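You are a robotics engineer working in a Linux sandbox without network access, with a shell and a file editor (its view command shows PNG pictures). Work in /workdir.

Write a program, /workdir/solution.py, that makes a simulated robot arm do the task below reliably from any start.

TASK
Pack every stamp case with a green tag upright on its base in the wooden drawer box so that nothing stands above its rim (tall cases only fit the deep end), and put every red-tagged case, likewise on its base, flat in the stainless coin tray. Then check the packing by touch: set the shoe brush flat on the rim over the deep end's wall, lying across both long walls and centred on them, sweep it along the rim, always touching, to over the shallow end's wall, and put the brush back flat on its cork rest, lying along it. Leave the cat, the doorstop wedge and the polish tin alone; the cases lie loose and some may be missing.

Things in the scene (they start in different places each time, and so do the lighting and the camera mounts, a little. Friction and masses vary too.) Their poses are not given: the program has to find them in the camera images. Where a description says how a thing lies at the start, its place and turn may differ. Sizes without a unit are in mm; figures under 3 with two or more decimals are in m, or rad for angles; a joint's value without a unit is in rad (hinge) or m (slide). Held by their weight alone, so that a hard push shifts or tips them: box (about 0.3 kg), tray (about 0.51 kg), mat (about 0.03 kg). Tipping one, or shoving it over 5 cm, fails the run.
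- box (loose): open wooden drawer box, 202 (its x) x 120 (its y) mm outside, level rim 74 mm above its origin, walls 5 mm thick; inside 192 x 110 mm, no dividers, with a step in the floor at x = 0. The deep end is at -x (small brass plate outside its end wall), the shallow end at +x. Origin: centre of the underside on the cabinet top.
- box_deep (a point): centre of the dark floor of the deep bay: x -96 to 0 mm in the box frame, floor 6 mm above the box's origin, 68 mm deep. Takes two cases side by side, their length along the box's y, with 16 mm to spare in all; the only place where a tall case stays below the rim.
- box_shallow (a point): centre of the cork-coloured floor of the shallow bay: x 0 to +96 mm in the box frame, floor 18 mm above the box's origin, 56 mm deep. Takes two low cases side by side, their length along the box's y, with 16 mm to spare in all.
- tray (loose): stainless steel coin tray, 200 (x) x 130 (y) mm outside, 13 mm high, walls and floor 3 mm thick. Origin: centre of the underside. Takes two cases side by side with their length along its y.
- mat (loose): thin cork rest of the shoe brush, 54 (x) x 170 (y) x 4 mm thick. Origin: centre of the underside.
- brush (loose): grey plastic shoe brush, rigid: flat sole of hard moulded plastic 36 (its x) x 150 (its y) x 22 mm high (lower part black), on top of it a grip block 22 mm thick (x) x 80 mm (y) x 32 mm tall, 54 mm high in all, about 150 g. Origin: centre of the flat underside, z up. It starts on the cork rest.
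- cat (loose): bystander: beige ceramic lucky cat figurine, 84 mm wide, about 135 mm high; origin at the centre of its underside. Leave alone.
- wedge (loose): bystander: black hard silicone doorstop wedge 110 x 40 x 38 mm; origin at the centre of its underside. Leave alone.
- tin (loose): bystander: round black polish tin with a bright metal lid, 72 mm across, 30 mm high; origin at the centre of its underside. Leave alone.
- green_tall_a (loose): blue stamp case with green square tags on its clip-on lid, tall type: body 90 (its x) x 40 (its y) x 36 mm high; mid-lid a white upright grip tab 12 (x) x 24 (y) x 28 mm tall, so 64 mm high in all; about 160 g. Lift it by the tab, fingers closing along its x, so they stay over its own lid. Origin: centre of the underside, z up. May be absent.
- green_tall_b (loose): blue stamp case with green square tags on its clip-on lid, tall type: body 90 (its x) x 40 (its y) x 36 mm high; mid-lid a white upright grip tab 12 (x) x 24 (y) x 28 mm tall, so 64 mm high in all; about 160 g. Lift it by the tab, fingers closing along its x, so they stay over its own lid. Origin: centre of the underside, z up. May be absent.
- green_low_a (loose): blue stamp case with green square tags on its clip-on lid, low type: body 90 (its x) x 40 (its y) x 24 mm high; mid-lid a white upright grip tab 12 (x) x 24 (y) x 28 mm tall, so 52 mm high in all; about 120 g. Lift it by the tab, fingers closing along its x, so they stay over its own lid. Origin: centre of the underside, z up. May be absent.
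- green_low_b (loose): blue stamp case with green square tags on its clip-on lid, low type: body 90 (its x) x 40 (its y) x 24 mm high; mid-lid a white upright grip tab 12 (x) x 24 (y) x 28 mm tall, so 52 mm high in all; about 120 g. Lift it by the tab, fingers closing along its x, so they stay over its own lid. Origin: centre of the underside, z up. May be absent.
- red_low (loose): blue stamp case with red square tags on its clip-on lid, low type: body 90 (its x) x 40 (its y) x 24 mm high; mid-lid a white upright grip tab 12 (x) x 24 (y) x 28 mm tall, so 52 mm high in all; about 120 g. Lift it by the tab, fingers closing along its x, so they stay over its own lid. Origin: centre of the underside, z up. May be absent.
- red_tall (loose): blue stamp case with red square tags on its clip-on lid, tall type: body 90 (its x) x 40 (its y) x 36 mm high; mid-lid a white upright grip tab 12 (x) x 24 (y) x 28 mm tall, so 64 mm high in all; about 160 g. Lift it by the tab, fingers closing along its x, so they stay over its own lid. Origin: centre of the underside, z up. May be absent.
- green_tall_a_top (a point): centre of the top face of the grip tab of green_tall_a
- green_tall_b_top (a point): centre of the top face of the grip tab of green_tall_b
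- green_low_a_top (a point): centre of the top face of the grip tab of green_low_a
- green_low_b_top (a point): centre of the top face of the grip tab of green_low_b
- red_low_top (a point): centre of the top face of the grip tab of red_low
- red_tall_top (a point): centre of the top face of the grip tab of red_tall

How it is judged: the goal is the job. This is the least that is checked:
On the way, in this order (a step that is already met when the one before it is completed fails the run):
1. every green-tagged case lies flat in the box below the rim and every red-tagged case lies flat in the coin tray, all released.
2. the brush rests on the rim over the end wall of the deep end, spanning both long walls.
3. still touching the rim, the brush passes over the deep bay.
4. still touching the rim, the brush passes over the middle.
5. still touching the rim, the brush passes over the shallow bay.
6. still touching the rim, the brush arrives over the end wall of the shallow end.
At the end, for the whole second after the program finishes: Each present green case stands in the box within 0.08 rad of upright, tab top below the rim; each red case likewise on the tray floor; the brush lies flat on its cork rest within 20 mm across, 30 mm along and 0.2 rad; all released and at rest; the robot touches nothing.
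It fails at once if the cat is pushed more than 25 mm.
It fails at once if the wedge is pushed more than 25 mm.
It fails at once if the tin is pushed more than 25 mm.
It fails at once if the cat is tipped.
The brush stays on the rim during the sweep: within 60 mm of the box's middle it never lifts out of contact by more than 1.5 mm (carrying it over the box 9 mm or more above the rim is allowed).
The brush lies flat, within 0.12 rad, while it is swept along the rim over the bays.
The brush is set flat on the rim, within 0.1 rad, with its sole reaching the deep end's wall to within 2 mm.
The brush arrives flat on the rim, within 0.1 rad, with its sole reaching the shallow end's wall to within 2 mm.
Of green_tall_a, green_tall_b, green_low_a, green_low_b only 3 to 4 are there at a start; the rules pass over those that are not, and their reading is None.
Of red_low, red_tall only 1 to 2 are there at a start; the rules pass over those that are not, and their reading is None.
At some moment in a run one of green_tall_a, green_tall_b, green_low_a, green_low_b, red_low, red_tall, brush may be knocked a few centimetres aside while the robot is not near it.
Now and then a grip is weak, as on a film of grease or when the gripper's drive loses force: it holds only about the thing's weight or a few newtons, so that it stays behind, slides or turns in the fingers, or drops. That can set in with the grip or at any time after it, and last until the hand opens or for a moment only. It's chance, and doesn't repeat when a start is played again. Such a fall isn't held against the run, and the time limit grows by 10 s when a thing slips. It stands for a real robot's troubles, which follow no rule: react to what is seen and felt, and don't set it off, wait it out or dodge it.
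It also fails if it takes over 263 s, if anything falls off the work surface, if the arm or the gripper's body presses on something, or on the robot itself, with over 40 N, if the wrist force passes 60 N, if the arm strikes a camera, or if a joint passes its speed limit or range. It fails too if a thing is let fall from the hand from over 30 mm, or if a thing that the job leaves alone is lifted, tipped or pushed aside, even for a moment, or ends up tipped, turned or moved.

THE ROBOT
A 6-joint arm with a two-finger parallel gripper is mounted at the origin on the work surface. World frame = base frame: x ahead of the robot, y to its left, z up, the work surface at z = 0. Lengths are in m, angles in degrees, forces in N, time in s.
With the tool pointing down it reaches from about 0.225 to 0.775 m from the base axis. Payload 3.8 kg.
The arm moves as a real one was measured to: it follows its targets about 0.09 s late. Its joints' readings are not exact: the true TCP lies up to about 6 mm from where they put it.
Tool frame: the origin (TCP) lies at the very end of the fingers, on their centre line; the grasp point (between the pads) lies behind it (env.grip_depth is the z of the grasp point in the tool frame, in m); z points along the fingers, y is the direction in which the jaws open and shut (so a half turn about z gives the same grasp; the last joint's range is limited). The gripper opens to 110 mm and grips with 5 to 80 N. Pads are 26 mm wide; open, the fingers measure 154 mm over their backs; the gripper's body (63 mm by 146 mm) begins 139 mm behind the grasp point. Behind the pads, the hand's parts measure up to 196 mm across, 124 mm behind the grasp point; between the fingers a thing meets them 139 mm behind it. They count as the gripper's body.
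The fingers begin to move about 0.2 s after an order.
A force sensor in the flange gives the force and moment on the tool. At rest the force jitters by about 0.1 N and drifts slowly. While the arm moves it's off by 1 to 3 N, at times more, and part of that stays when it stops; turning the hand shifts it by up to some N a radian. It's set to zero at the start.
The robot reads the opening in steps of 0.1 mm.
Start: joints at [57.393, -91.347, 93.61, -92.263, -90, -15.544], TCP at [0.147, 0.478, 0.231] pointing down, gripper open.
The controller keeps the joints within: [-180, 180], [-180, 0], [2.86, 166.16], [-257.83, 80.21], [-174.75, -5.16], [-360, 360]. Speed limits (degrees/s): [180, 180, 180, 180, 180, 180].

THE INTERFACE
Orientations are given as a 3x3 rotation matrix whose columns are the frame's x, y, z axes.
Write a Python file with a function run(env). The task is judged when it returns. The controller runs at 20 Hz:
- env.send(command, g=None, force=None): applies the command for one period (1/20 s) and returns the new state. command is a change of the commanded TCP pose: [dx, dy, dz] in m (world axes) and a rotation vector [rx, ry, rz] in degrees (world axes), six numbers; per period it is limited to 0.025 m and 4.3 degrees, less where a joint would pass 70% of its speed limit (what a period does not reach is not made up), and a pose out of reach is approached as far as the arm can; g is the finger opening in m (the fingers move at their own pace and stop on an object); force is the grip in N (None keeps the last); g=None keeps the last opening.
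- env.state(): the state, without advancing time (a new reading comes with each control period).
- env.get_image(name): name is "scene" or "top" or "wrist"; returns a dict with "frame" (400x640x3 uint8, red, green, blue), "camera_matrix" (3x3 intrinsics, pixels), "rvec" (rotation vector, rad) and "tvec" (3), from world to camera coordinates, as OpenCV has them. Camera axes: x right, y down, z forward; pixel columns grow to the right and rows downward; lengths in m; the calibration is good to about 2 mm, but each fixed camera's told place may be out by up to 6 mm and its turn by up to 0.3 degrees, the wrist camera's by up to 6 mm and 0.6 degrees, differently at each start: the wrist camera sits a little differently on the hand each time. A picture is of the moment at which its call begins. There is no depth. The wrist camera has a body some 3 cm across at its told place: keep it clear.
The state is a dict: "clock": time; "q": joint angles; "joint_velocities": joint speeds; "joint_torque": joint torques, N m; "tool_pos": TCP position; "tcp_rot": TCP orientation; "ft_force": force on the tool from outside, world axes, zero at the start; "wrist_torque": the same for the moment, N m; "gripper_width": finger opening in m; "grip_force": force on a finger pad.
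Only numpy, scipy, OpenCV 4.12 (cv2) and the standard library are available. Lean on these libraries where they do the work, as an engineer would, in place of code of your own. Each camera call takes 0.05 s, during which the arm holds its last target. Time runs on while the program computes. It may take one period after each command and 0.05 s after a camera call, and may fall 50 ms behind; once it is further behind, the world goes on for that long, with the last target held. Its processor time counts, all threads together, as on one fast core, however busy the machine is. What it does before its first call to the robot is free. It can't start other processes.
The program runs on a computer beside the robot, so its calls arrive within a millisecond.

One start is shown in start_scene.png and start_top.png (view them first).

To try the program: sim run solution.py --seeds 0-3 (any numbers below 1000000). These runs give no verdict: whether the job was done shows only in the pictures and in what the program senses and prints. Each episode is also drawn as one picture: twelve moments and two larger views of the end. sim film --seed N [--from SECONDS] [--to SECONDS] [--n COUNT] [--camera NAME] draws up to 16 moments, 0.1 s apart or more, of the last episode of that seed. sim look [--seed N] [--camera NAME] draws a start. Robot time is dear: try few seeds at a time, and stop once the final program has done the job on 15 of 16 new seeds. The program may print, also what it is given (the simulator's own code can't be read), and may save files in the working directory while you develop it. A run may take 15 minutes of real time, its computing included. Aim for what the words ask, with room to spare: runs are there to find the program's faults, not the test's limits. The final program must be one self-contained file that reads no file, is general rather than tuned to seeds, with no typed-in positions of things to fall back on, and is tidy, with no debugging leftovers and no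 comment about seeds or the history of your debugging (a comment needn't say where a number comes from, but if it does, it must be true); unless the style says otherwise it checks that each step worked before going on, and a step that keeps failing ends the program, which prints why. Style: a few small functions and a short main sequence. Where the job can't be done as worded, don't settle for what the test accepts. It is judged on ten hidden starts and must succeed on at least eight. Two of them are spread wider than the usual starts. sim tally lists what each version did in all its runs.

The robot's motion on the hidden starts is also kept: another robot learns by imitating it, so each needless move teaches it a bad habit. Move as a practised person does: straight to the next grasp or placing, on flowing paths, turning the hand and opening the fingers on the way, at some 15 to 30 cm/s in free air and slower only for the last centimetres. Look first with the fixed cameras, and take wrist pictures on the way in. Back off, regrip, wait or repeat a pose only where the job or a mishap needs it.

View /workdir/start_scene.png

View /workdir/start_top.png

```bash
cd /workdir; ls -la; sim --help; sim run --help; sim look --help; sim film --help; nproc; python3 -V
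```

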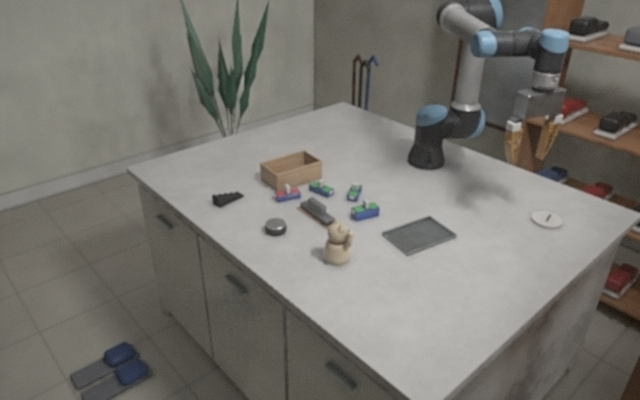

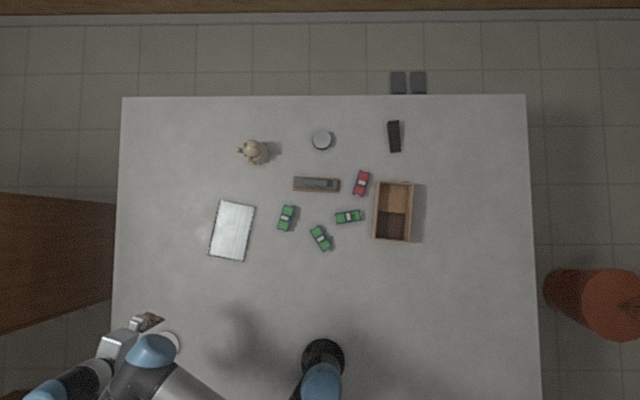

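```text
total 640
drwxr-xr-x  3 agent agent   4096 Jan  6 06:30 .
drwxr-xr-x 23 root  root    4096 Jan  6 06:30 ..
drwxr-xr-x  2 agent agent   4096 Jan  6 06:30 pics
-rw-r--r--  1 agent agent 304007 Jan  1  1970 start_scene.png
-rw-r--r--  1 agent agent 333131 Jan  1  1970 start_top.png
usage: sim [-h] {run,look,film,tally} ...

positional arguments:
  {run,look,film,tally}

options:
  -h, --help            show this help message and exit
usage: sim run [-h] [--seeds SEEDS] [--film] program

positional arguments:
  program

options:
  -h, --help     show this help message and exit
  --seeds SEEDS
  --film
usage: sim look [-h] [--seed SEED] [--camera CAMERA]

options:
  -h, --help       show this help message and exit
  --seed SEED
  --camera CAMERA
usage: sim film [-h] [--seed SEED] [--from START] [--to STOP] [--n N]
                [--camera CAMERA]

options:
  -h, --help       show this help message and exit
  --seed SEED
  --from START
  --to STOP
  --n N
  --camera CAMERA
4
Python 3.13.15
```

```bash
cd /workdir; mkdir -p d; cat > probe.py <<'E'
import numpy as np, cv2, pickle, time, os
def run(env):
    s=env.state(); print(s, env.grip_depth, [a for a in dir(env) if not a.startswith('_')])
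    d={n:env.get_image(n) for n in ("scene","top","wrist")}
    for n in d: print(n,{k:v for k,v in d[n].items() if k!='frame'})
    d['s']=s
    k=len([f for f in os.listdir('d') if f.startswith('st')])
    pickle.dump(d,open('d/st%d_%d.pkl'%(k,os.getpid()),'wb'))
E
sim run probe.py --seeds 0-0; ls d pics; sim look --seed 0 --camera wrist
```

```text
seed 0: ran (1.55 s, 0.1 s of it while the program computed)
  peaks (forces smoothed over 0.04 s; joint_speed as a share of its limit): {'wrist_N': 0.02, 'joint_speed': 0.0}
  printed:
    {'clock': 0.0, 'q': array([ 57.39318234, -91.34643209,  93.61053212, -92.26362293,
           -90.00021046, -15.54480335]), 'joint_velocities': array([ 0.04001254, -0.01449723, -0.03523903, -0.01472383, -0.02517889,
            0.00194611]), 'joint_torque': array([ 5.46194581e-02, -2.34838405e+01, -2.45291775e+01, -2.86494669e+00,
           -1.52473528e-02,  2.61567502e-02]), 'tool_pos': array([0.14669773, 0.47799044, 0.23109558]), 'tcp_rot': array([[-2.93406593e-01, -9.55987746e-01, -1.39280356e-06],
           [-9.55987746e-01,  2.93406593e-01, -8.99377825e-06],
           [ 9.00659955e-06, -1.30733070e-06, -1.00000000e+00]]), 'ft_force': array([0., 0., 0.]), 'wrist_torque': array([-2.99880770e-05, -4.21941824e-04,  2.55236997e-04]), 'grip_force': 0.0, 'gripper_width': 0.11046} -0.0189 ['PlanningError', 'get_image', 'grip_depth', 'send', 'state']
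    scene {'camera_matrix': array([[509.89906791,   0.        , 324.30544164],
           [  0.        , 509.89906791, 190.29356464],
           [  0.        ,   0.        ,   1.        ]]), 'rvec': array([ 0.87168956,  2.2851878 , -1.31029684]), 'tvec': array([ 0.41694593, -0.13545187,  2.08747185])}
    top {'camera_matrix': array([[339.32782272,   0.        , 322.75760156],
           [  0.        , 339.32782272, 196.32715252],
           [  0.        ,   0.        ,   1.        ]]), 'rvec': array([ 2.1638847 , -2.17961745,  0.11013562]), 'tvec': array([-0.01316176,  0.58406282,  1.15098359])}
    wrist {'camera_matrix': array([[393.98552059,   0.        , 315.68170983],
           [  0.        , 393.98552059, 203.2315593 ],
           [  0.        ,   0.        ,   1.        ]]), 'rvec': array([-2.89160059,  0.43385441,  0.04715488]), 'tvec': array([4.11723086e-04, 4.59108915e-01, 5.66452495e-01])}
1 run
d:
st0_880.pkl

pics:
picture: /workdir/pics/look_1.png
```

```bash
cd /workdir; rm d/*; cat > probe.py <<'E'
import numpy as np, cv2, pickle, time, os
def run(env):
    s=env.state()
    d={n:env.get_image(n) for n in ("scene","top","wrist")}
    d['s']=s
    k='%x'%int(abs(d['top']['tvec'].sum())*1e6)
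    print(k)
    pickle.dump(d,open('d/st_%s.pkl'%k,'wb'))
E
sim run probe.py --seeds 0-11 | grep -A2 -E "^seed" | grep -v peaks | head -5; ls -tr d pics; sim tally
```

View /workdir/pics/look_1.png

```text
seed 0: ran (1.45 s)
  printed:
--
seed 1: ran (1.52 s, 0.07 s of it while the program computed)
  printed:
pics:
look_1.png

d:
st_1a461c.pkl
st_1ab9d1.pkl
st_1acf28.pkl
st_1a7ac1.pkl
st_1ab571.pkl
st_1a6c02.pkl
st_1a7319.pkl
st_1a3bf2.pkl
st_1a31e8.pkl
st_1a5a7f.pkl
st_1afa8f.pkl
st_1b00d8.pkl
version 1, probe.py: 1 runs, on seeds 0; peak wrist force 0 N, highest fall 0 mm, largest shift of a thing to be left alone 0 mm
version 2, probe.py: 12 runs, on seeds 0-11; peak wrist force 0 N, highest fall 0 mm, largest shift of a thing to be left alone 0 mm
The program as it stands hasn't run.
```

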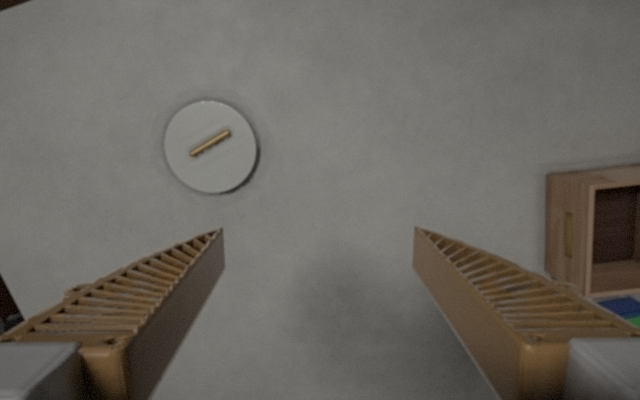

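```bash
cd /workdir; i=0; for f in $(ls -tr d); do mv d/$f d/s$i.pkl; i=$((i+1)); done
cat > v.py <<'E'
import numpy as np, cv2, pickle
np.set_printoptions(precision=4,suppress=True)
def rect(im,z=0,res=.002,x0=.8,x1=.15,y0=.5,y1=-.5):
    xs=np.arange(x0,x1,-res); ys=np.arange(y0,y1,-res)
    X,Y=np.meshgrid(xs,ys,indexing='ij')
    P=np.stack([X,Y,X*0+z],-1)@cv2.Rodrigues(im['rvec'])[0].T+im['tvec']
    u=P@im['camera_matrix'].T; u=(u[...,:2]/u[...,2:]).astype('f4')
    return cv2.remap(im['frame'],u[...,0],u[...,1],cv2.INTER_CUBIC)[...,::-1]
if __name__=='__main__':
    ims=[]
    for i in range(12):
        d=pickle.load(open(f'd/s{i}.pkl','rb'))
        ims.append(rect(d['top'],x0=.85,x1=.1,y0=.55,y1=-.55))
        for n in ('top','scene','wrist'):
            R=cv2.Rodrigues(d[n]['rvec'])[0]; c=-R.T@d[n]['tvec']
            if n=='wrist':
                T=d['s']['tcp_rot']; print(T.T@(c-d['s']['tool_pos']), (T.T@R.T).ravel(), d[n]['camera_matrix'][0,0])
            else: print(c,end=' ')
    cv2.imwrite('o.png',np.vstack([np.hstack(ims[k:k+3]) for k in range(0,12,3)]))
E
python3 v.py
```

View /workdir/o.png

```text
[ 0.4674 -0.0142  1.2031] [1.57   1.1064 0.9278] [-0.0715  0.0006 -0.2217] [ 0.      0.976   0.2178 -1.      0.0001 -0.0004 -0.0005 -0.2178  0.976 ] 393.9855205895718
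[ 0.4743 -0.0034  1.2304] [1.5885 1.0971 0.9148] [-0.0715  0.0006 -0.2217] [ 0.      0.976   0.2179 -1.      0.0001 -0.0005 -0.0005 -0.2179  0.976 ] 393.9855205895718
[ 0.4499 -0.0036  1.2241] [1.5728 1.085  0.8894] [-0.0715  0.0006 -0.2217] [ 0.      0.976   0.2179 -1.      0.0001 -0.0004 -0.0005 -0.2179  0.976 ] 393.9855205895718
[0.4613 0.0134 1.2295] [1.5893 1.1126 0.9135] [-0.0715  0.0006 -0.2217] [ 0.      0.976   0.2179 -1.      0.0001 -0.0004 -0.0005 -0.2179  0.976 ] 393.9855205895718
[ 0.4509 -0.0167  1.2275] [1.5861 1.1222 0.9144] [-0.0715  0.0006 -0.2217] [ 0.      0.976   0.2178 -1.      0.0001 -0.0004 -0.0005 -0.2178  0.976 ] 393.9855205895718
[ 0.487  -0.0177  1.2176] [1.5716 1.1006 0.9203] [-0.0715  0.0006 -0.2217] [ 0.      0.976   0.2179 -1.      0.0001 -0.0004 -0.0004 -0.2179  0.976 ] 393.9855205895718
[0.4598 0.0082 1.2152] [1.5763 1.0942 0.9136] [-0.0715  0.0006 -0.2217] [ 0.      0.976   0.2179 -1.      0.0001 -0.0004 -0.0005 -0.2179  0.976 ] 393.9855205895718
[ 0.4467 -0.013   1.2082] [1.5642 1.0893 0.8887] [-0.0715  0.0006 -0.2217] [ 0.      0.976   0.2179 -1.      0.0001 -0.0004 -0.0005 -0.2179  0.976 ] 393.9855205895718
[0.4818 0.0049 1.22  ] [1.6033 1.1056 0.8884] [-0.0715  0.0006 -0.2217] [ 0.      0.976   0.2179 -1.      0.0001 -0.0005 -0.0005 -0.2179  0.976 ] 393.9855205895718
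[ 0.4867 -0.0133  1.2344] [1.5731 1.1113 0.9119] [-0.0715  0.0006 -0.2217] [ 0.      0.976   0.2178 -1.      0.0001 -0.0004 -0.0005 -0.2178  0.976 ] 393.9855205895718
[ 0.4602 -0.0043  1.2288] [1.5775 1.1135 0.9005] [-0.0715  0.0006 -0.2217] [ 0.      0.976   0.2178 -1.      0.0001 -0.0004 -0.0005 -0.2178  0.976 ] 393.9855205895718
[ 0.4568 -0.0117  1.2347] [1.5647 1.1229 0.9128] [-0.0715  0.0006 -0.2217] [ 0.      0.976   0.2179 -1.      0.0001 -0.0004 -0.0005 -0.2179  0.976 ] 393.9855205895718
```

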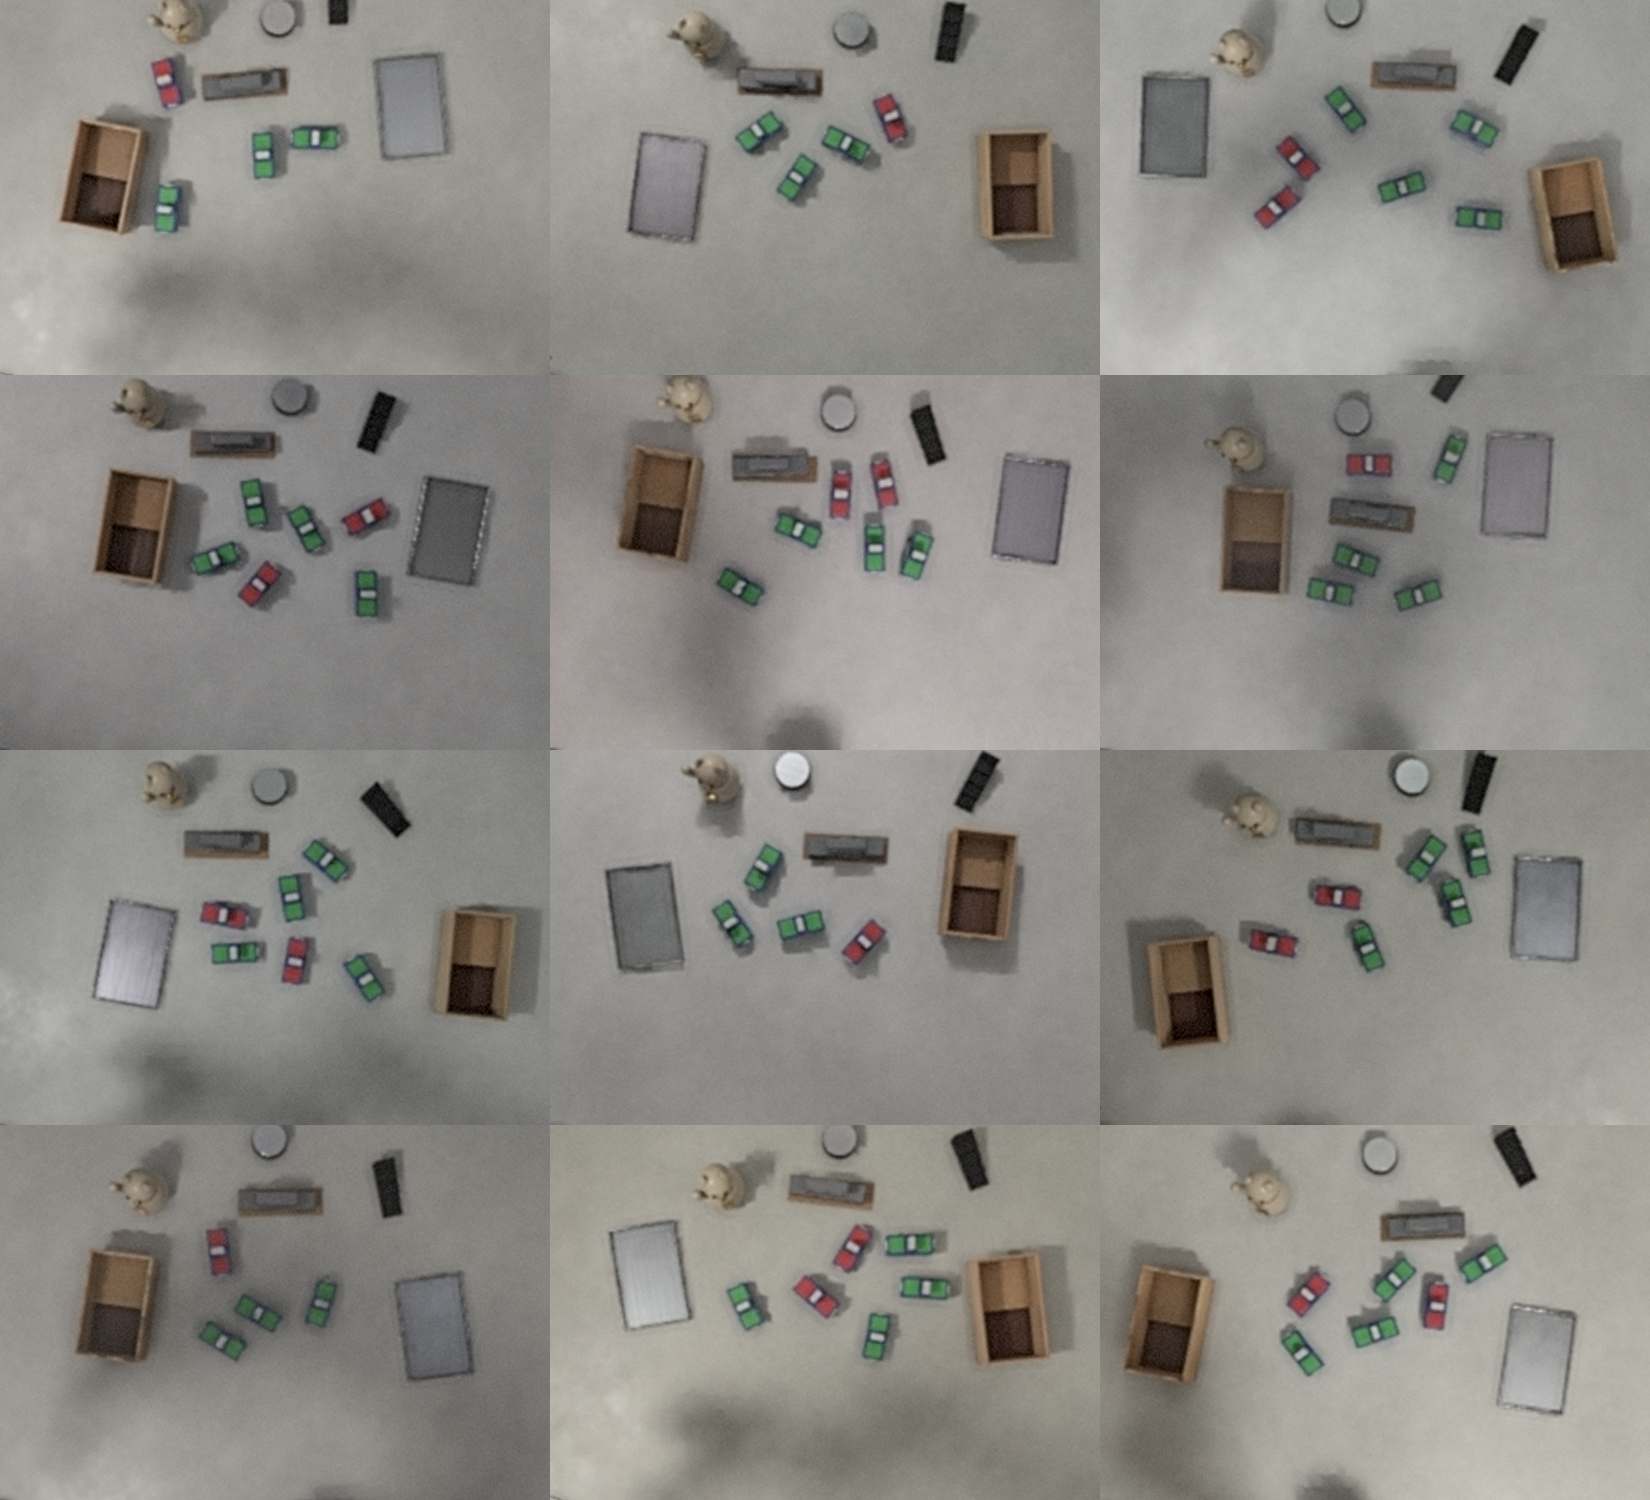

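```bash
cd /workdir; cat > v2.py <<'E'
from v import *
ims=[];w=[]
for i in range(12):
    d=pickle.load(open(f'd/s{i}.pkl','rb'))
    r=rect(d['top'],x0=.85,x1=.1,y0=.55,y1=-.55).astype('f4')+4
    L=np.log(r); a=L[...,2]-L[...,1]; b=L[...,1]-L[...,0]
    a-=np.median(a); b-=np.median(b); l=L.mean(2)-np.median(L.mean(2))
    if i in(0,3,4,5): ims.append(np.hstack([np.clip(128+x*s,0,255) for x,s in((a,200),(b,200),(l,120))]))
    w.append(cv2.resize(d['wrist']['frame'][...,::-1],None,fx=.8,fy=.8))
cv2.imwrite('o.png',np.vstack(ims))
cv2.imwrite('o2.png',np.vstack([np.hstack(w[k:k+3]) for k in range(0,12,3)]))
E
python3 v2.py
```

View /workdir/o.png

View /workdir/o2.png

```text
[ WARN:0@0.646] global loadsave.cpp:1063 imwrite_ Unsupported depth image for selected encoder is fallbacked to CV_8U.
```

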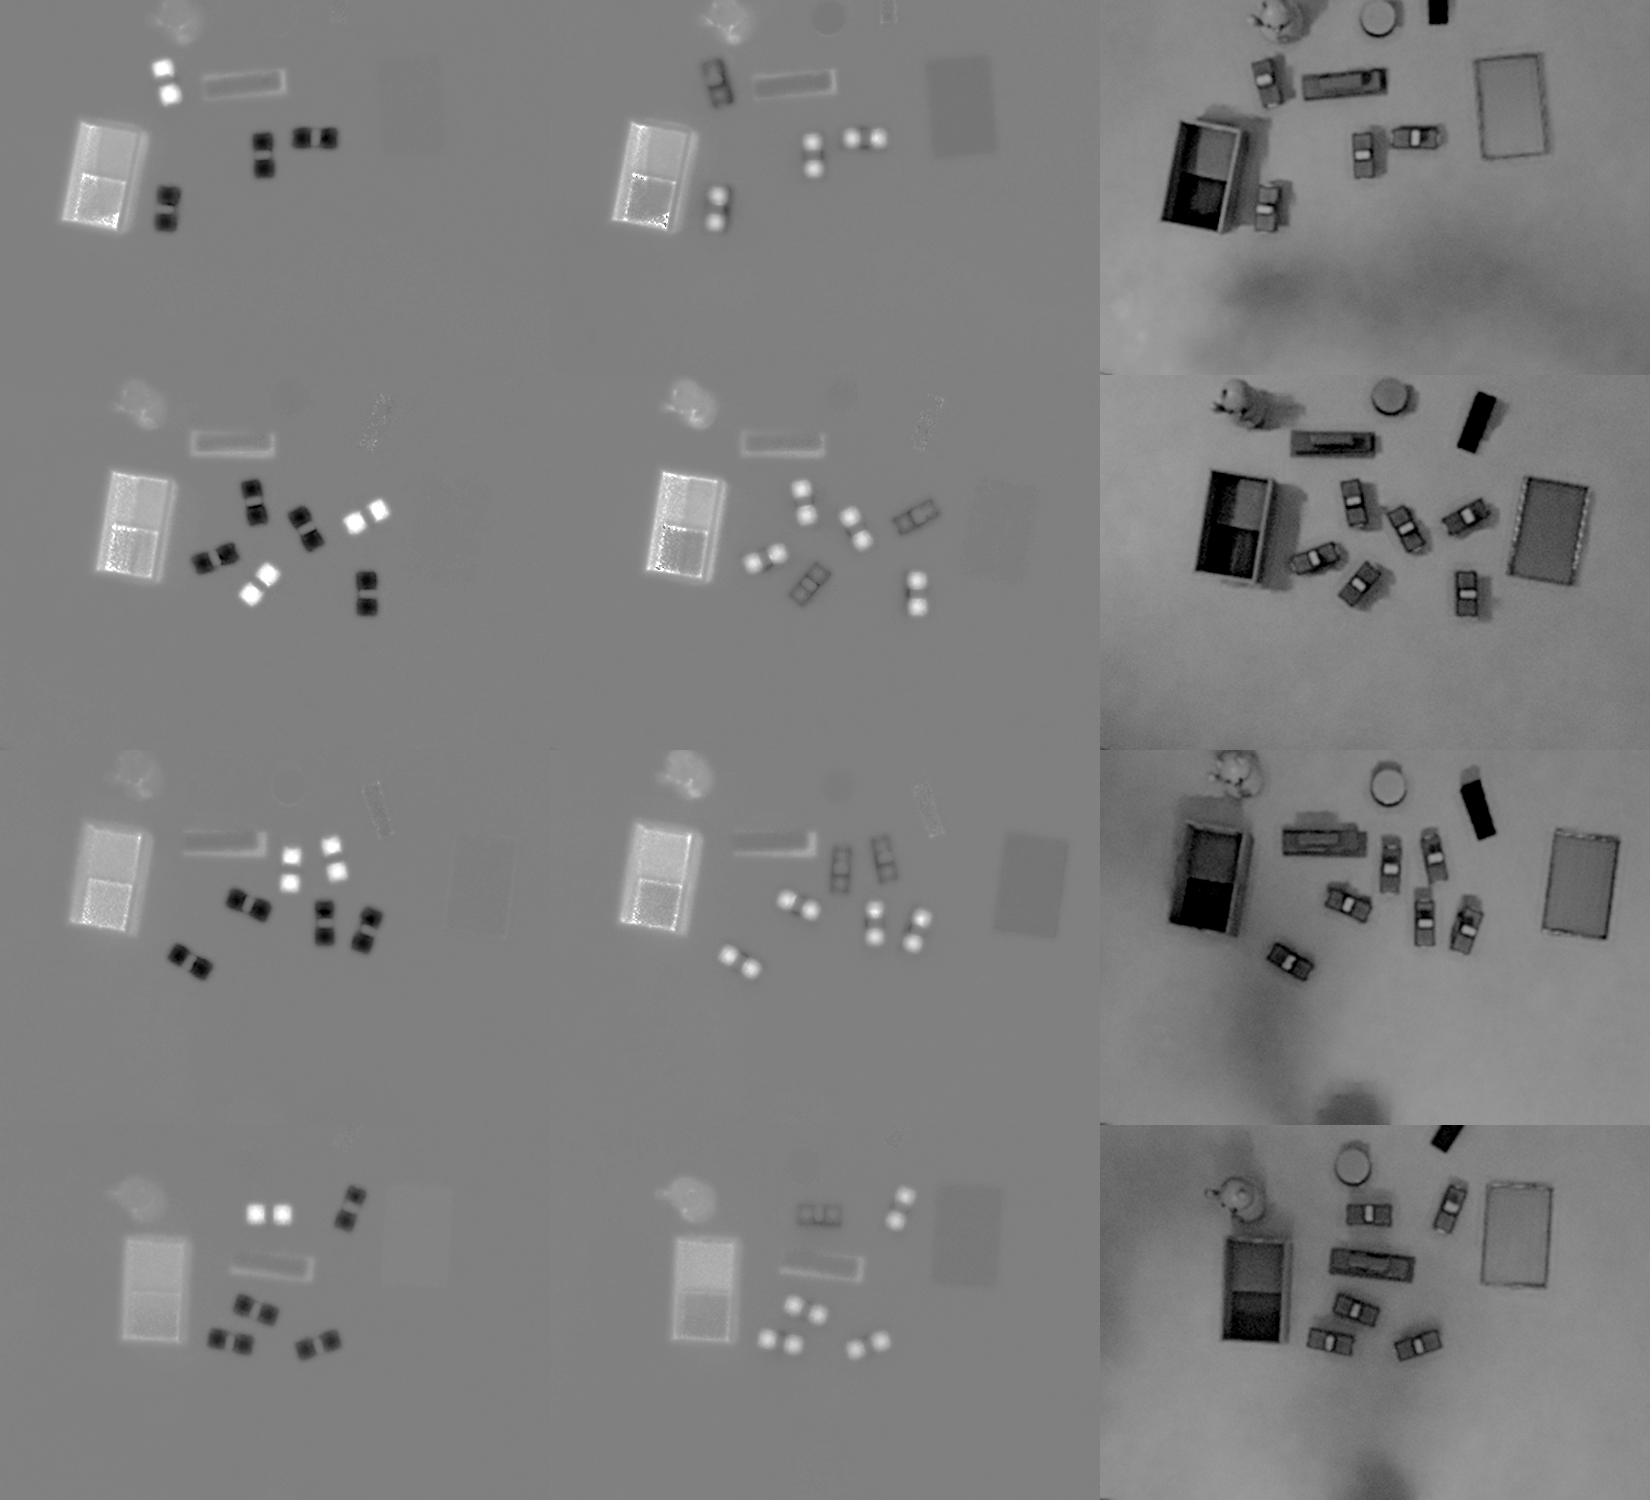

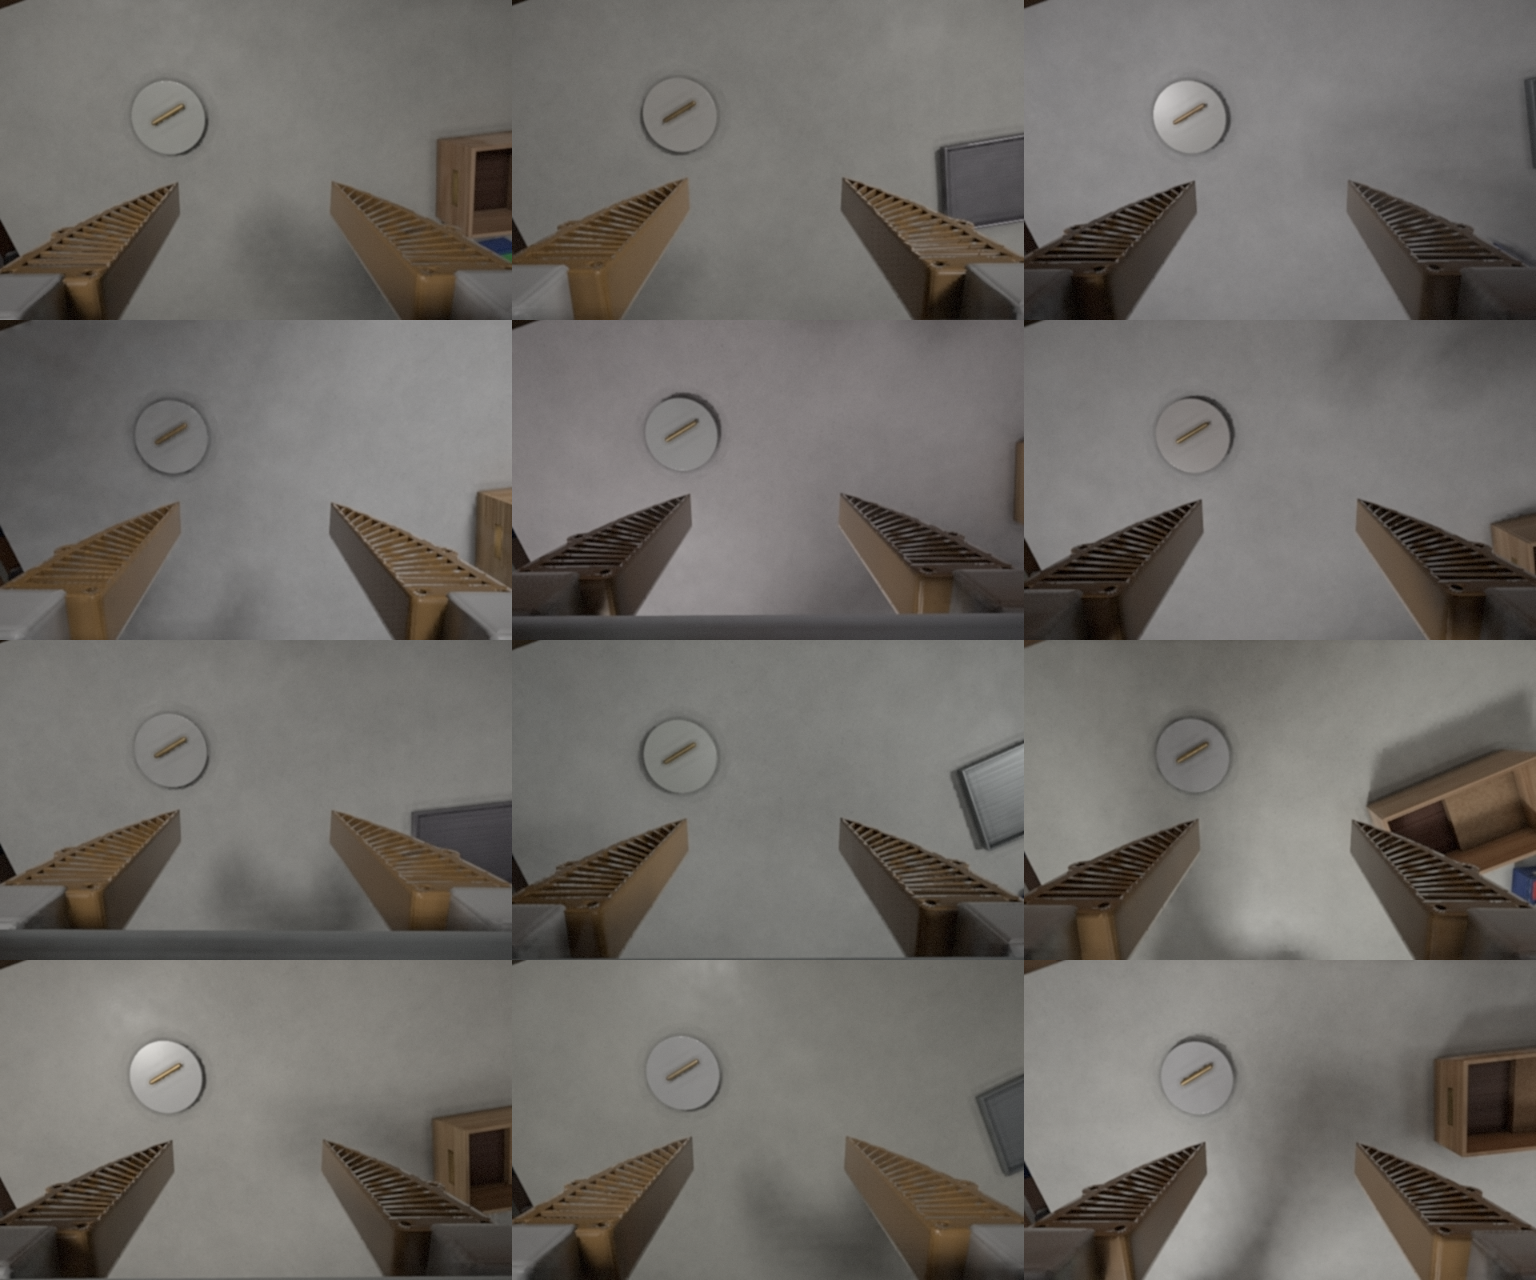

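```bash
cd /workdir; cat > co.py <<'E'
import numpy as np, cv2
from scipy.spatial.transform import Rotation
cv2.setNumThreads(1)
def rz(a):
    c,s=np.cos(a),np.sin(a); return np.array([[c,-s,0],[s,c,0],[0,0,1.]])
def plan(im,z,c,half,res):
    n=(np.array(half)/res).astype(int); o=np.array(c[:2])-n*res
    R=cv2.Rodrigues(im['rvec'])[0]
    H=im['camera_matrix']@np.c_[R[:,0]*res,R[:,1]*res,R@[*o,z]+im['tvec']]
    f=im['frame']; t=np.median(f[::8,::8].reshape(-1,3),0)
    r=cv2.warpPerspective(f,H,(2*n[0]+1,2*n[1]+1),flags=cv2.INTER_LINEAR|cv2.WARP_INVERSE_MAP,borderValue=t.tolist())
    L=np.log(r.astype('f4')+6); L-=np.median(L[::3,::3].reshape(-1,3),0)
    return L[...,0]-L[...,1],L[...,1]-L[...,2],L.mean(2),o
def scan(m,rects,res,o,angles):
    n=int(max(np.hypot(abs(x)+l/2,w/2) for x,l,w,_ in rects)/res)+1
    X,Y=np.meshgrid(*[np.arange(-n,n+1)*res]*2); S=[]
    for a in angles:
        u=X*np.cos(a)+Y*np.sin(a); v=-X*np.sin(a)+Y*np.cos(a)
        k=sum(g*np.clip((l/2-abs(u-x))/res+.5,0,1)*np.clip((w/2-abs(v))/res+.5,0,1) for x,l,w,g in rects)
        S.append(cv2.filter2D(m.astype('f4'),-1,(k/k[k>0].sum()).astype('f4'),borderType=cv2.BORDER_CONSTANT))
    S=np.array(S); B=S.max(0); out=[]
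    for _ in range(6):
        j,i=np.unravel_index(B.argmax(),B.shape)
        out.append((B[j,i],np.array([o[0]+i*res,o[1]+j*res,angles[S[:,j,i].argmax()]])))
        cv2.circle(B,(int(i),int(j)),int(.036/res),-1,-1)
    return out
CT=[(-.026,.03,.03,1.5),(.026,.03,.03,1.5),(0,.096,.05,-.5)]
A=np.radians(np.arange(0,180,7.5))
def cases(im,c=(.55,0),half=(.35,.6),res=.005):
    a,b,l,o=plan(im,.03,c,half,res); r=[]
    for n,m in (('g',-a/.4),('r',(a-1.5*abs(b)-.1)/.4)):
        r+=[(n,s,p) for s,p in scan(np.clip(m,0,1),CT,res,o,A) if s>.45]
    return r
def fixtures(im):
    res=.005;c=(.55,0);half=(.35,.6)
    a,b,l,o=plan(im,.05,c,half,res)
    wood=np.clip(np.minimum(a,b)/.12,0,1)
    box=scan(wood,[(0,.21,.13,2),(0,.24,.16,-1)],res,o,np.radians(np.arange(0,180,4)))[:2]
    a,b,l,o=plan(im,.01,c,half,res)
    g=np.clip(cv2.morphologyEx(l,cv2.MORPH_GRADIENT,np.ones((3,3)))/.2,0,1)*(cv2.dilate(np.hypot(a,b),np.ones((3,3)))<.2)
    tray=scan(g,[(0,.21,.14,1),(0,.186,.116,-1),(0,.17,.1,-.15)],res,o,np.radians(np.arange(0,180,4)))[:2]
    a,b,l,o=plan(im,.025,c,half,res)
    l=l-cv2.blur(cv2.dilate(l,np.ones((15,15))),(15,15))
    d=np.clip((-l-.3)/.3,0,1)*np.clip((.3-np.hypot(a,b))/.15,0,1)*(l>-1.7)
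    br=scan(d,[(0,.15,.036,1.4),(0,.18,.066,-.4)],res,o,np.radians(np.arange(0,180,5)))[:2]
    return box,tray,br
if __name__=='__main__':
    import pickle,time
    np.set_printoptions(precision=3,suppress=True)
    for i in range(12):
        d=pickle.load(open(f'd/s{i}.pkl','rb')); t=time.time()
        c=cases(d['top']); t1=time.time(); f=fixtures(d['top'])
        print(i,t1-t,time.time()-t1,[(n,round(float(s),2)) for n,s,p in c]); 
        for x in f: print('   ',x[0][0],x[0][1],x[1][0],x[1][1])
E
python3 co.py
```

```text
0 0.7452659606933594 1.5972623825073242 [('g', 0.73), ('g', 0.72), ('g', 0.66), ('g', 0.51), ('r', 0.66)]
    0.81520474 [0.5   0.33  2.932] 0.6438153 [0.465 0.335 2.932]
    0.88406825 [ 0.635 -0.275  0.07 ] 0.5655663 [0.77  0.065 2.583]
    0.67940897 [ 0.865 -0.12   0.087] 0.6728878 [ 0.83  -0.125  0.087]
1 0.5756866931915283 1.6068334579467773 [('g', 0.69), ('g', 0.69), ('g', 0.66), ('g', 0.45), ('r', 0.7)]
    0.8608047 [ 0.48 -0.37  0.  ] 0.6949285 [ 0.485 -0.335  0.   ]
    0.9051 [0.475 0.315 3.002] 0.5377194 [0.51  0.31  3.002]
    0.68747294 [0.67  0.08  1.571] 0.6523893 [ 0.785 -0.245  2.967]
2 0.6677825450897217 1.525766372680664 [('g', 0.73), ('g', 0.71), ('g', 0.7), ('g', 0.67), ('r', 0.71), ('r', 0.71)]
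    0.8334767 [ 0.425 -0.38   0.   ] 0.6795459 [ 0.39  -0.385  0.   ]
    0.882103 [0.6   0.4   3.072] 0.531943 [0.635 0.395 3.072]
    0.6731349 [ 0.74  -0.28   2.618] 0.5931942 [ 0.69  -0.08   1.484]
3 0.5857739448547363 1.469590187072754 [('g', 0.74), ('g', 0.72), ('g', 0.7), ('g', 0.69), ('r', 0.81), ('r', 0.78)]
    0.84794474 [0.545 0.27  3.002] 0.6686582 [0.58  0.265 0.   ]
    0.8656812 [ 0.535 -0.345  3.002] 0.58624697 [0.635 0.07  3.072]
    0.7742594 [0.71  0.075 1.571] 0.6450945 [0.705 0.11  1.658]
4 0.607877254486084 1.7032663822174072 [('g', 0.75), ('g', 0.73), ('g', 0.7), ('g', 0.7), ('g', 0.54), ('r', 0.67), ('r', 0.65)]
    0.85572094 [0.59  0.315 3.002] 0.7055416 [0.555 0.32  0.   ]
    0.90463054 [ 0.58  -0.405  3.002] 0.5278572 [ 0.615 -0.41   3.002]
    0.72616625 [ 0.735 -0.2    0.262] 0.60963535 [ 0.7   -0.21   0.349]
5 0.5748312473297119 1.5254032611846924 [('g', 0.63), ('g', 0.62), ('g', 0.62), ('g', 0.6), ('g', 0.45), ('r', 0.74)]
    0.82506824 [0.52 0.23 0.  ] 0.68252105 [0.56 0.23 0.  ]
    0.8819508 [ 0.625 -0.28   3.072] 0.52810425 [0.505 0.07  1.466]
    0.7828048 [ 0.85  -0.155  2.618] 0.6091972 [ 0.82  -0.135  2.531]
6 0.6644861698150635 1.5948097705841064 [('g', 0.77), ('g', 0.71), ('g', 0.7), ('g', 0.69), ('g', 0.47), ('r', 0.69), ('r', 0.67)]
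    0.8684039 [ 0.425 -0.385  0.   ] 0.68453544 [ 0.39 -0.38  0.  ]
    0.89244807 [0.445 0.28  2.932] 0.57281035 [0.735 0.11  3.072]
    0.73233235 [0.665 0.1   1.571] 0.5769435 [0.66  0.065 1.571]
7 0.6269183158874512 1.5307753086090088 [('g', 0.71), ('g', 0.7), ('g', 0.69), ('r', 0.73)]
    0.8744615 [ 0.575 -0.295  0.   ] 0.7206622 [ 0.54 -0.29  0.  ]
    0.86323684 [0.51  0.355 0.14 ] 0.54081917 [0.545 0.36  0.14 ]
    0.7579087 [ 0.635 -0.045  1.571] 0.6077806 [ 0.64  -0.01   1.484]
8 0.680863618850708 1.9808745384216309 [('g', 0.74), ('g', 0.7), ('g', 0.7), ('g', 0.68), ('g', 0.6), ('g', 0.53), ('r', 0.78), ('r', 0.76)]
    0.8407713 [0.37  0.365 0.   ] 0.7051926 [0.375 0.33  0.   ]
    0.90441096 [ 0.535 -0.34   3.072] 0.53907734 [ 0.5   -0.335  3.072]
    0.57363707 [ 0.79  -0.195  3.054] 0.54760516 [0.675 0.095 1.396]
9 0.7675759792327881 1.9083173274993896 [('g', 0.67), ('g', 0.65), ('g', 0.63), ('r', 0.59)]
    0.7260876 [0.49  0.3   3.002] 0.62695485 [0.525 0.295 3.002]
    0.880785 [ 0.445 -0.315  0.14 ] 0.53885996 [0.62 0.01 0.  ]
    0.7295117 [ 0.71  -0.225  0.087] 0.6697435 [ 0.745 -0.22   0.087]
10 0.7153074741363525 2.1029624938964844 [('g', 0.72), ('g', 0.71), ('g', 0.7), ('g', 0.68), ('r', 0.69), ('r', 0.69)]
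    0.85190076 [ 0.485 -0.35   0.   ] 0.6798417 [ 0.45  -0.355  0.   ]
    0.9235493 [0.55  0.345 0.14 ] 0.5282095 [0.515 0.34  0.209]
    0.70180947 [ 0.78  -0.285  0.262] 0.5773227 [ 0.745 -0.29   0.349]
11 0.754570722579956 1.9574837684631348 [('g', 0.72), ('g', 0.7), ('g', 0.69), ('g', 0.68), ('g', 0.54), ('r', 0.71), ('r', 0.69)]
    0.79189116 [0.455 0.395 0.   ] 0.683652 [0.42  0.405 0.   ]
    0.91739994 [ 0.385 -0.32   3.002] 0.5337327 [ 0.35  -0.315  3.002]
    0.7067388 [ 0.79  -0.27   0.436] 0.6046326 [ 0.66  -0.095  1.658]
```

```bash
cd /workdir; cat > pm.py <<'E'
import pickle
def run(env):
    s=env.state(); log=[]; pics=[]
    st=dict(p=s['tool_pos'].copy(),y=np.arctan2(s['tcp_rot'][1,0],s['tcp_rot'][0,0]))
    def pic(tag):
        s=env.state(); im=env.get_image('wrist'); im.update(tag=tag,s=s,s2=env.state()); pics.append(im)
    def go(p,y=None,g=None,v=.25,tag=None,stop=None,every=None,f=None):
        p=np.array(p,float); y=st['y'] if y is None else st['y']+(y-st['y']+np.pi/2)%np.pi-np.pi/2
        p0,y0=st['p'],st['y']; n=int(max(np.linalg.norm(p-p0)/v,abs(y-y0)/.9)*1.5*20)+2
        for i in range(1,n+1):
            u=i/n;u=u*u*(3-2*u); q=p0+(p-p0)*u; w=y0+(y-y0)*u
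            s=env.send([*(q-st['p']),0,0,np.degrees(w-st['y'])],g,f); st.update(p=q,y=w); log.append((q,w,s,tag))
            if every and i>n/2 and i%every==0: pic(tag+'_mv')
            if stop and s['ft_force'][2]-log[-i][2]['ft_force'][2]>stop: print('contact',q,s['tool_pos'],s['ft_force']);break
    def wait(n,g=None,f=None):
        for i in range(n): log.append((st['p'],st['y'],env.send([0]*6,g,f),'w'))
        s=env.state(); print(round(s['clock'],2),np.round(s['tool_pos']-st['p'],4),s['ft_force'].round(2),s['wrist_torque'].round(3),s['gripper_width'],s['grip_force'])
    top=env.get_image('top'); pic('start')
    C=sorted([c for c in cases(top) if c[0]=='g'],key=lambda c:-c[1])[:3]; box,tray,br=[x[0][1] for x in fixtures(top)]
    for k,(_,_,c) in enumerate(C[:2]):
        go([*c[:2],.13],c[2]+np.pi/2,g=.045,tag='case',every=8); wait(5); pic('case13')
        go([*c[:2],.085]); wait(5); pic('case085')
    c=max(cases(pics[-1],c[:2],(.07,.07),.002),key=lambda c:c[1])[2]
    go([*c[:2],.042],c[2]+np.pi/2); wait(5); pic('pre'); wait(20,0,30); pic('held0')
    go([*c[:2],.15]); wait(5); pic('held')
    b=box[:2]-.05*np.array([np.cos(box[2]),np.sin(box[2])])*np.sign(np.cos(box[2]))
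    go([*b,.14],box[2],tag='box',every=5); wait(5); pic('box')
    go([*tray[:2],.14],tray[2],tag='tray',every=8); wait(5); pic('tray')
    go([*tray[:2],.06]); go([*tray[:2],.02],v=.02,stop=5); wait(5); pic('placed'); wait(12,.045); pic('open')
    go([*tray[:2],.15]); go([*br[:2],.13],br[2],g=.06); wait(5); pic('brush13'); go([*br[:2],.085]); wait(5); pic('brush085')
    go([*br[:2],.032]); wait(20,0,30); go([*br[:2],.14]); wait(5); pic('brushheld'); go([*b,.14],box[2]+np.pi/2); wait(5); pic('brushbox')
    pickle.dump((top,pics,log),open('d/p%d.pkl'%(box[0]*1000),'wb'))
E
(sed '/^if __name__/,$d' co.py; cat pm.py) > probe.py; sim run probe.py --seeds 1,3 || sim run probe.py --seeds 3-3; ls d pics
```

```text
seed 1: ran (38.06 s, 1.76 s of it while the program computed)
  peaks (forces smoothed over 0.04 s; joint_speed as a share of its limit): {'wrist_N': 15.45, 'joint_speed': 0.34}
  printed:
    6.75 [-0.  0. -0.] [-6.27  1.06  0.06] [-0.025  0.029  0.019] 0.045045 0.0
    7.4 [-0.  0. -0.] [-6.74  0.03  0.65] [-0.025  0.036  0.035] 0.045045 0.0
    10.0 [-0.  0. -0.] [-9.97  4.24 -0.31] [-0.     0.037  0.13 ] 0.045045 0.0
    10.65 [-0.     -0.     -0.0001] [-8.74  5.26  0.56] [0.022 0.034 0.1  ] 0.045045 0.0
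    11.38 [-0.0001 -0.     -0.0001] [-8.74  4.39  0.41] [0.011 0.027 0.121] 0.045045 0.0
    12.43 [-0. -0. -0.] [-9.15  4.26 -0.07] [0.005 0.017 0.12 ] 0.009765000000000001 30.000570192933083
    13.43 [-0.      0.     -0.0001] [-8.37  5.01 -1.32] [0.008 0.025 0.105] 0.009765000000000001 30.00022128224373
    17.23 [-0.      0.0001 -0.0001] [-6.01  0.28 -0.89] [-0.038  0.022  0.013] 0.009765000000000001 30.000021569430828
    22.82 [-0.0001 -0.     -0.0001] [-7.1   0.39 -0.74] [0.002 0.032 0.033] 0.009765000000000001 30.000065714120865
    contact [0.6        0.4        0.04342751] [0.6000714  0.40001723 0.04523263] [-7.3405216   0.15804841  7.84248478]
    25.02 [0.0007 0.0003 0.0017] [-9.37 -0.98 15.65] [-0.479  0.916  0.038] 0.009765000000000001 30.002394877374172
    25.68 [-0.  0. -0.] [-6.91  0.48  0.08] [-0.003  0.026  0.027] 0.04494 0.0
    30.93 [-0. -0. -0.] [-8.34  3.37 -0.04] [-0.002  0.039  0.068] 0.059955 0.0
    31.57 [-0.      0.     -0.0001] [-8.7   2.24  0.49] [-0.006  0.041  0.082] 0.059955 0.0
    33.02 [-0. -0. -0.] [-8.75  2.48  0.3 ] [-0.007  0.035  0.083] 0.00042 0.0
    33.98 [ 0. -0.  0.] [-8.46  2.36 -0.78] [-0.021  0.022  0.077] 0.00042 0.0
    36.62 [-0. -0.  0.] [-7.84  7.42 -0.39] [0.002 0.034 0.145] 0.00042 0.0
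seed 3: ran (35.47 s, 1.92 s of it while the program computed)
  peaks (forces smoothed over 0.04 s; joint_speed as a share of its limit): {'wrist_N': 20.22, 'joint_speed': 0.35}
  printed:
    6.4 [-0. -0. -0.] [-2.39  0.38 -0.07] [-0.012  0.02  -0.013] 0.045045 0.0
    7.05 [-0.  0. -0.] [-2.6  -0.22 -0.03] [-0.021  0.017 -0.015] 0.045045 0.0
    9.75 [ 0. -0.  0.] [-2.18 -2.62 -0.45] [-0.056  0.026 -0.007] 0.045045 0.0
    10.4 [-0.  0. -0.] [-3.03 -2.65 -0.64] [-0.056  0.027 -0.001] 0.045045 0.0
    11.2 [-0.  0. -0.] [-2.5  -2.44 -0.1 ] [-0.055  0.029  0.003] 0.045045 0.0
    12.25 [ 0. -0.  0.] [-2.47 -2.72 -0.49] [-0.06   0.008 -0.003] 0.00966 29.950640369206667
    13.25 [-0.      0.     -0.0001] [-2.6  -2.51 -2.46] [-0.057  0.02   0.007] 0.00966 29.946277141571045
    16.5 [-0.0001  0.0001 -0.0001] [-2.73 -0.47 -1.7 ] [-0.039  0.028 -0.01 ] 0.00966 29.9465287104249
    21.25 [-0.0001 -0.     -0.0001] [-2.64 -1.23 -1.98] [-0.015  0.028 -0.014] 0.00966 29.94630826637149
    contact [0.475      0.315      0.04342751] [0.47507732 0.315001   0.04517449] [-4.39120939 -1.26807232 12.86266402]
    23.45 [0.001  0.0003 0.0015] [-5.58 -2.   19.33] [-0.577  1.148 -0.024] 0.009765000000000001 29.993497654795647
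    24.1 [-0. -0. -0.] [-2.82 -0.59  0.22] [-0.01   0.028 -0.012] 0.04494 0.0
    27.55 [-0. -0. -0.] [-1.37  0.38 -1.14] [-0.01   0.006 -0.01 ] 0.059955 0.0
    28.2 [-0.     -0.     -0.0001] [-0.79  0.09 -0.4 ] [-0.014 -0.012 -0.004] 0.059955 0.0
    29.65 [-0. -0. -0.] [-0.32 -0.14 -0.41] [-0.033  0.038  0.007] 0.02058 29.374475963318787
    30.6 [-0.0001 -0.     -0.0002] [-0.65 -0.28 -2.93] [-0.045 -0.018 -0.   ] 0.02058 29.376241770118554
    34.05 [-0.0001  0.0001 -0.0002] [-0.19  0.79 -2.35] [-0.068 -0.009 -0.002] 0.02058 29.37617238145606
seed 1 drawn, picture: /workdir/pics/film_15_1.png
seed 3 drawn, picture: /workdir/pics/film_15_3.png
2 run
d:
p425.pkl
p480.pkl
s0.pkl
s1.pkl
s10.pkl
s11.pkl
s2.pkl
s3.pkl
s4.pkl
s5.pkl
s6.pkl
s7.pkl
s8.pkl
s9.pkl

pics:
film_15_1.png
film_15_3.png
look_1.png
```

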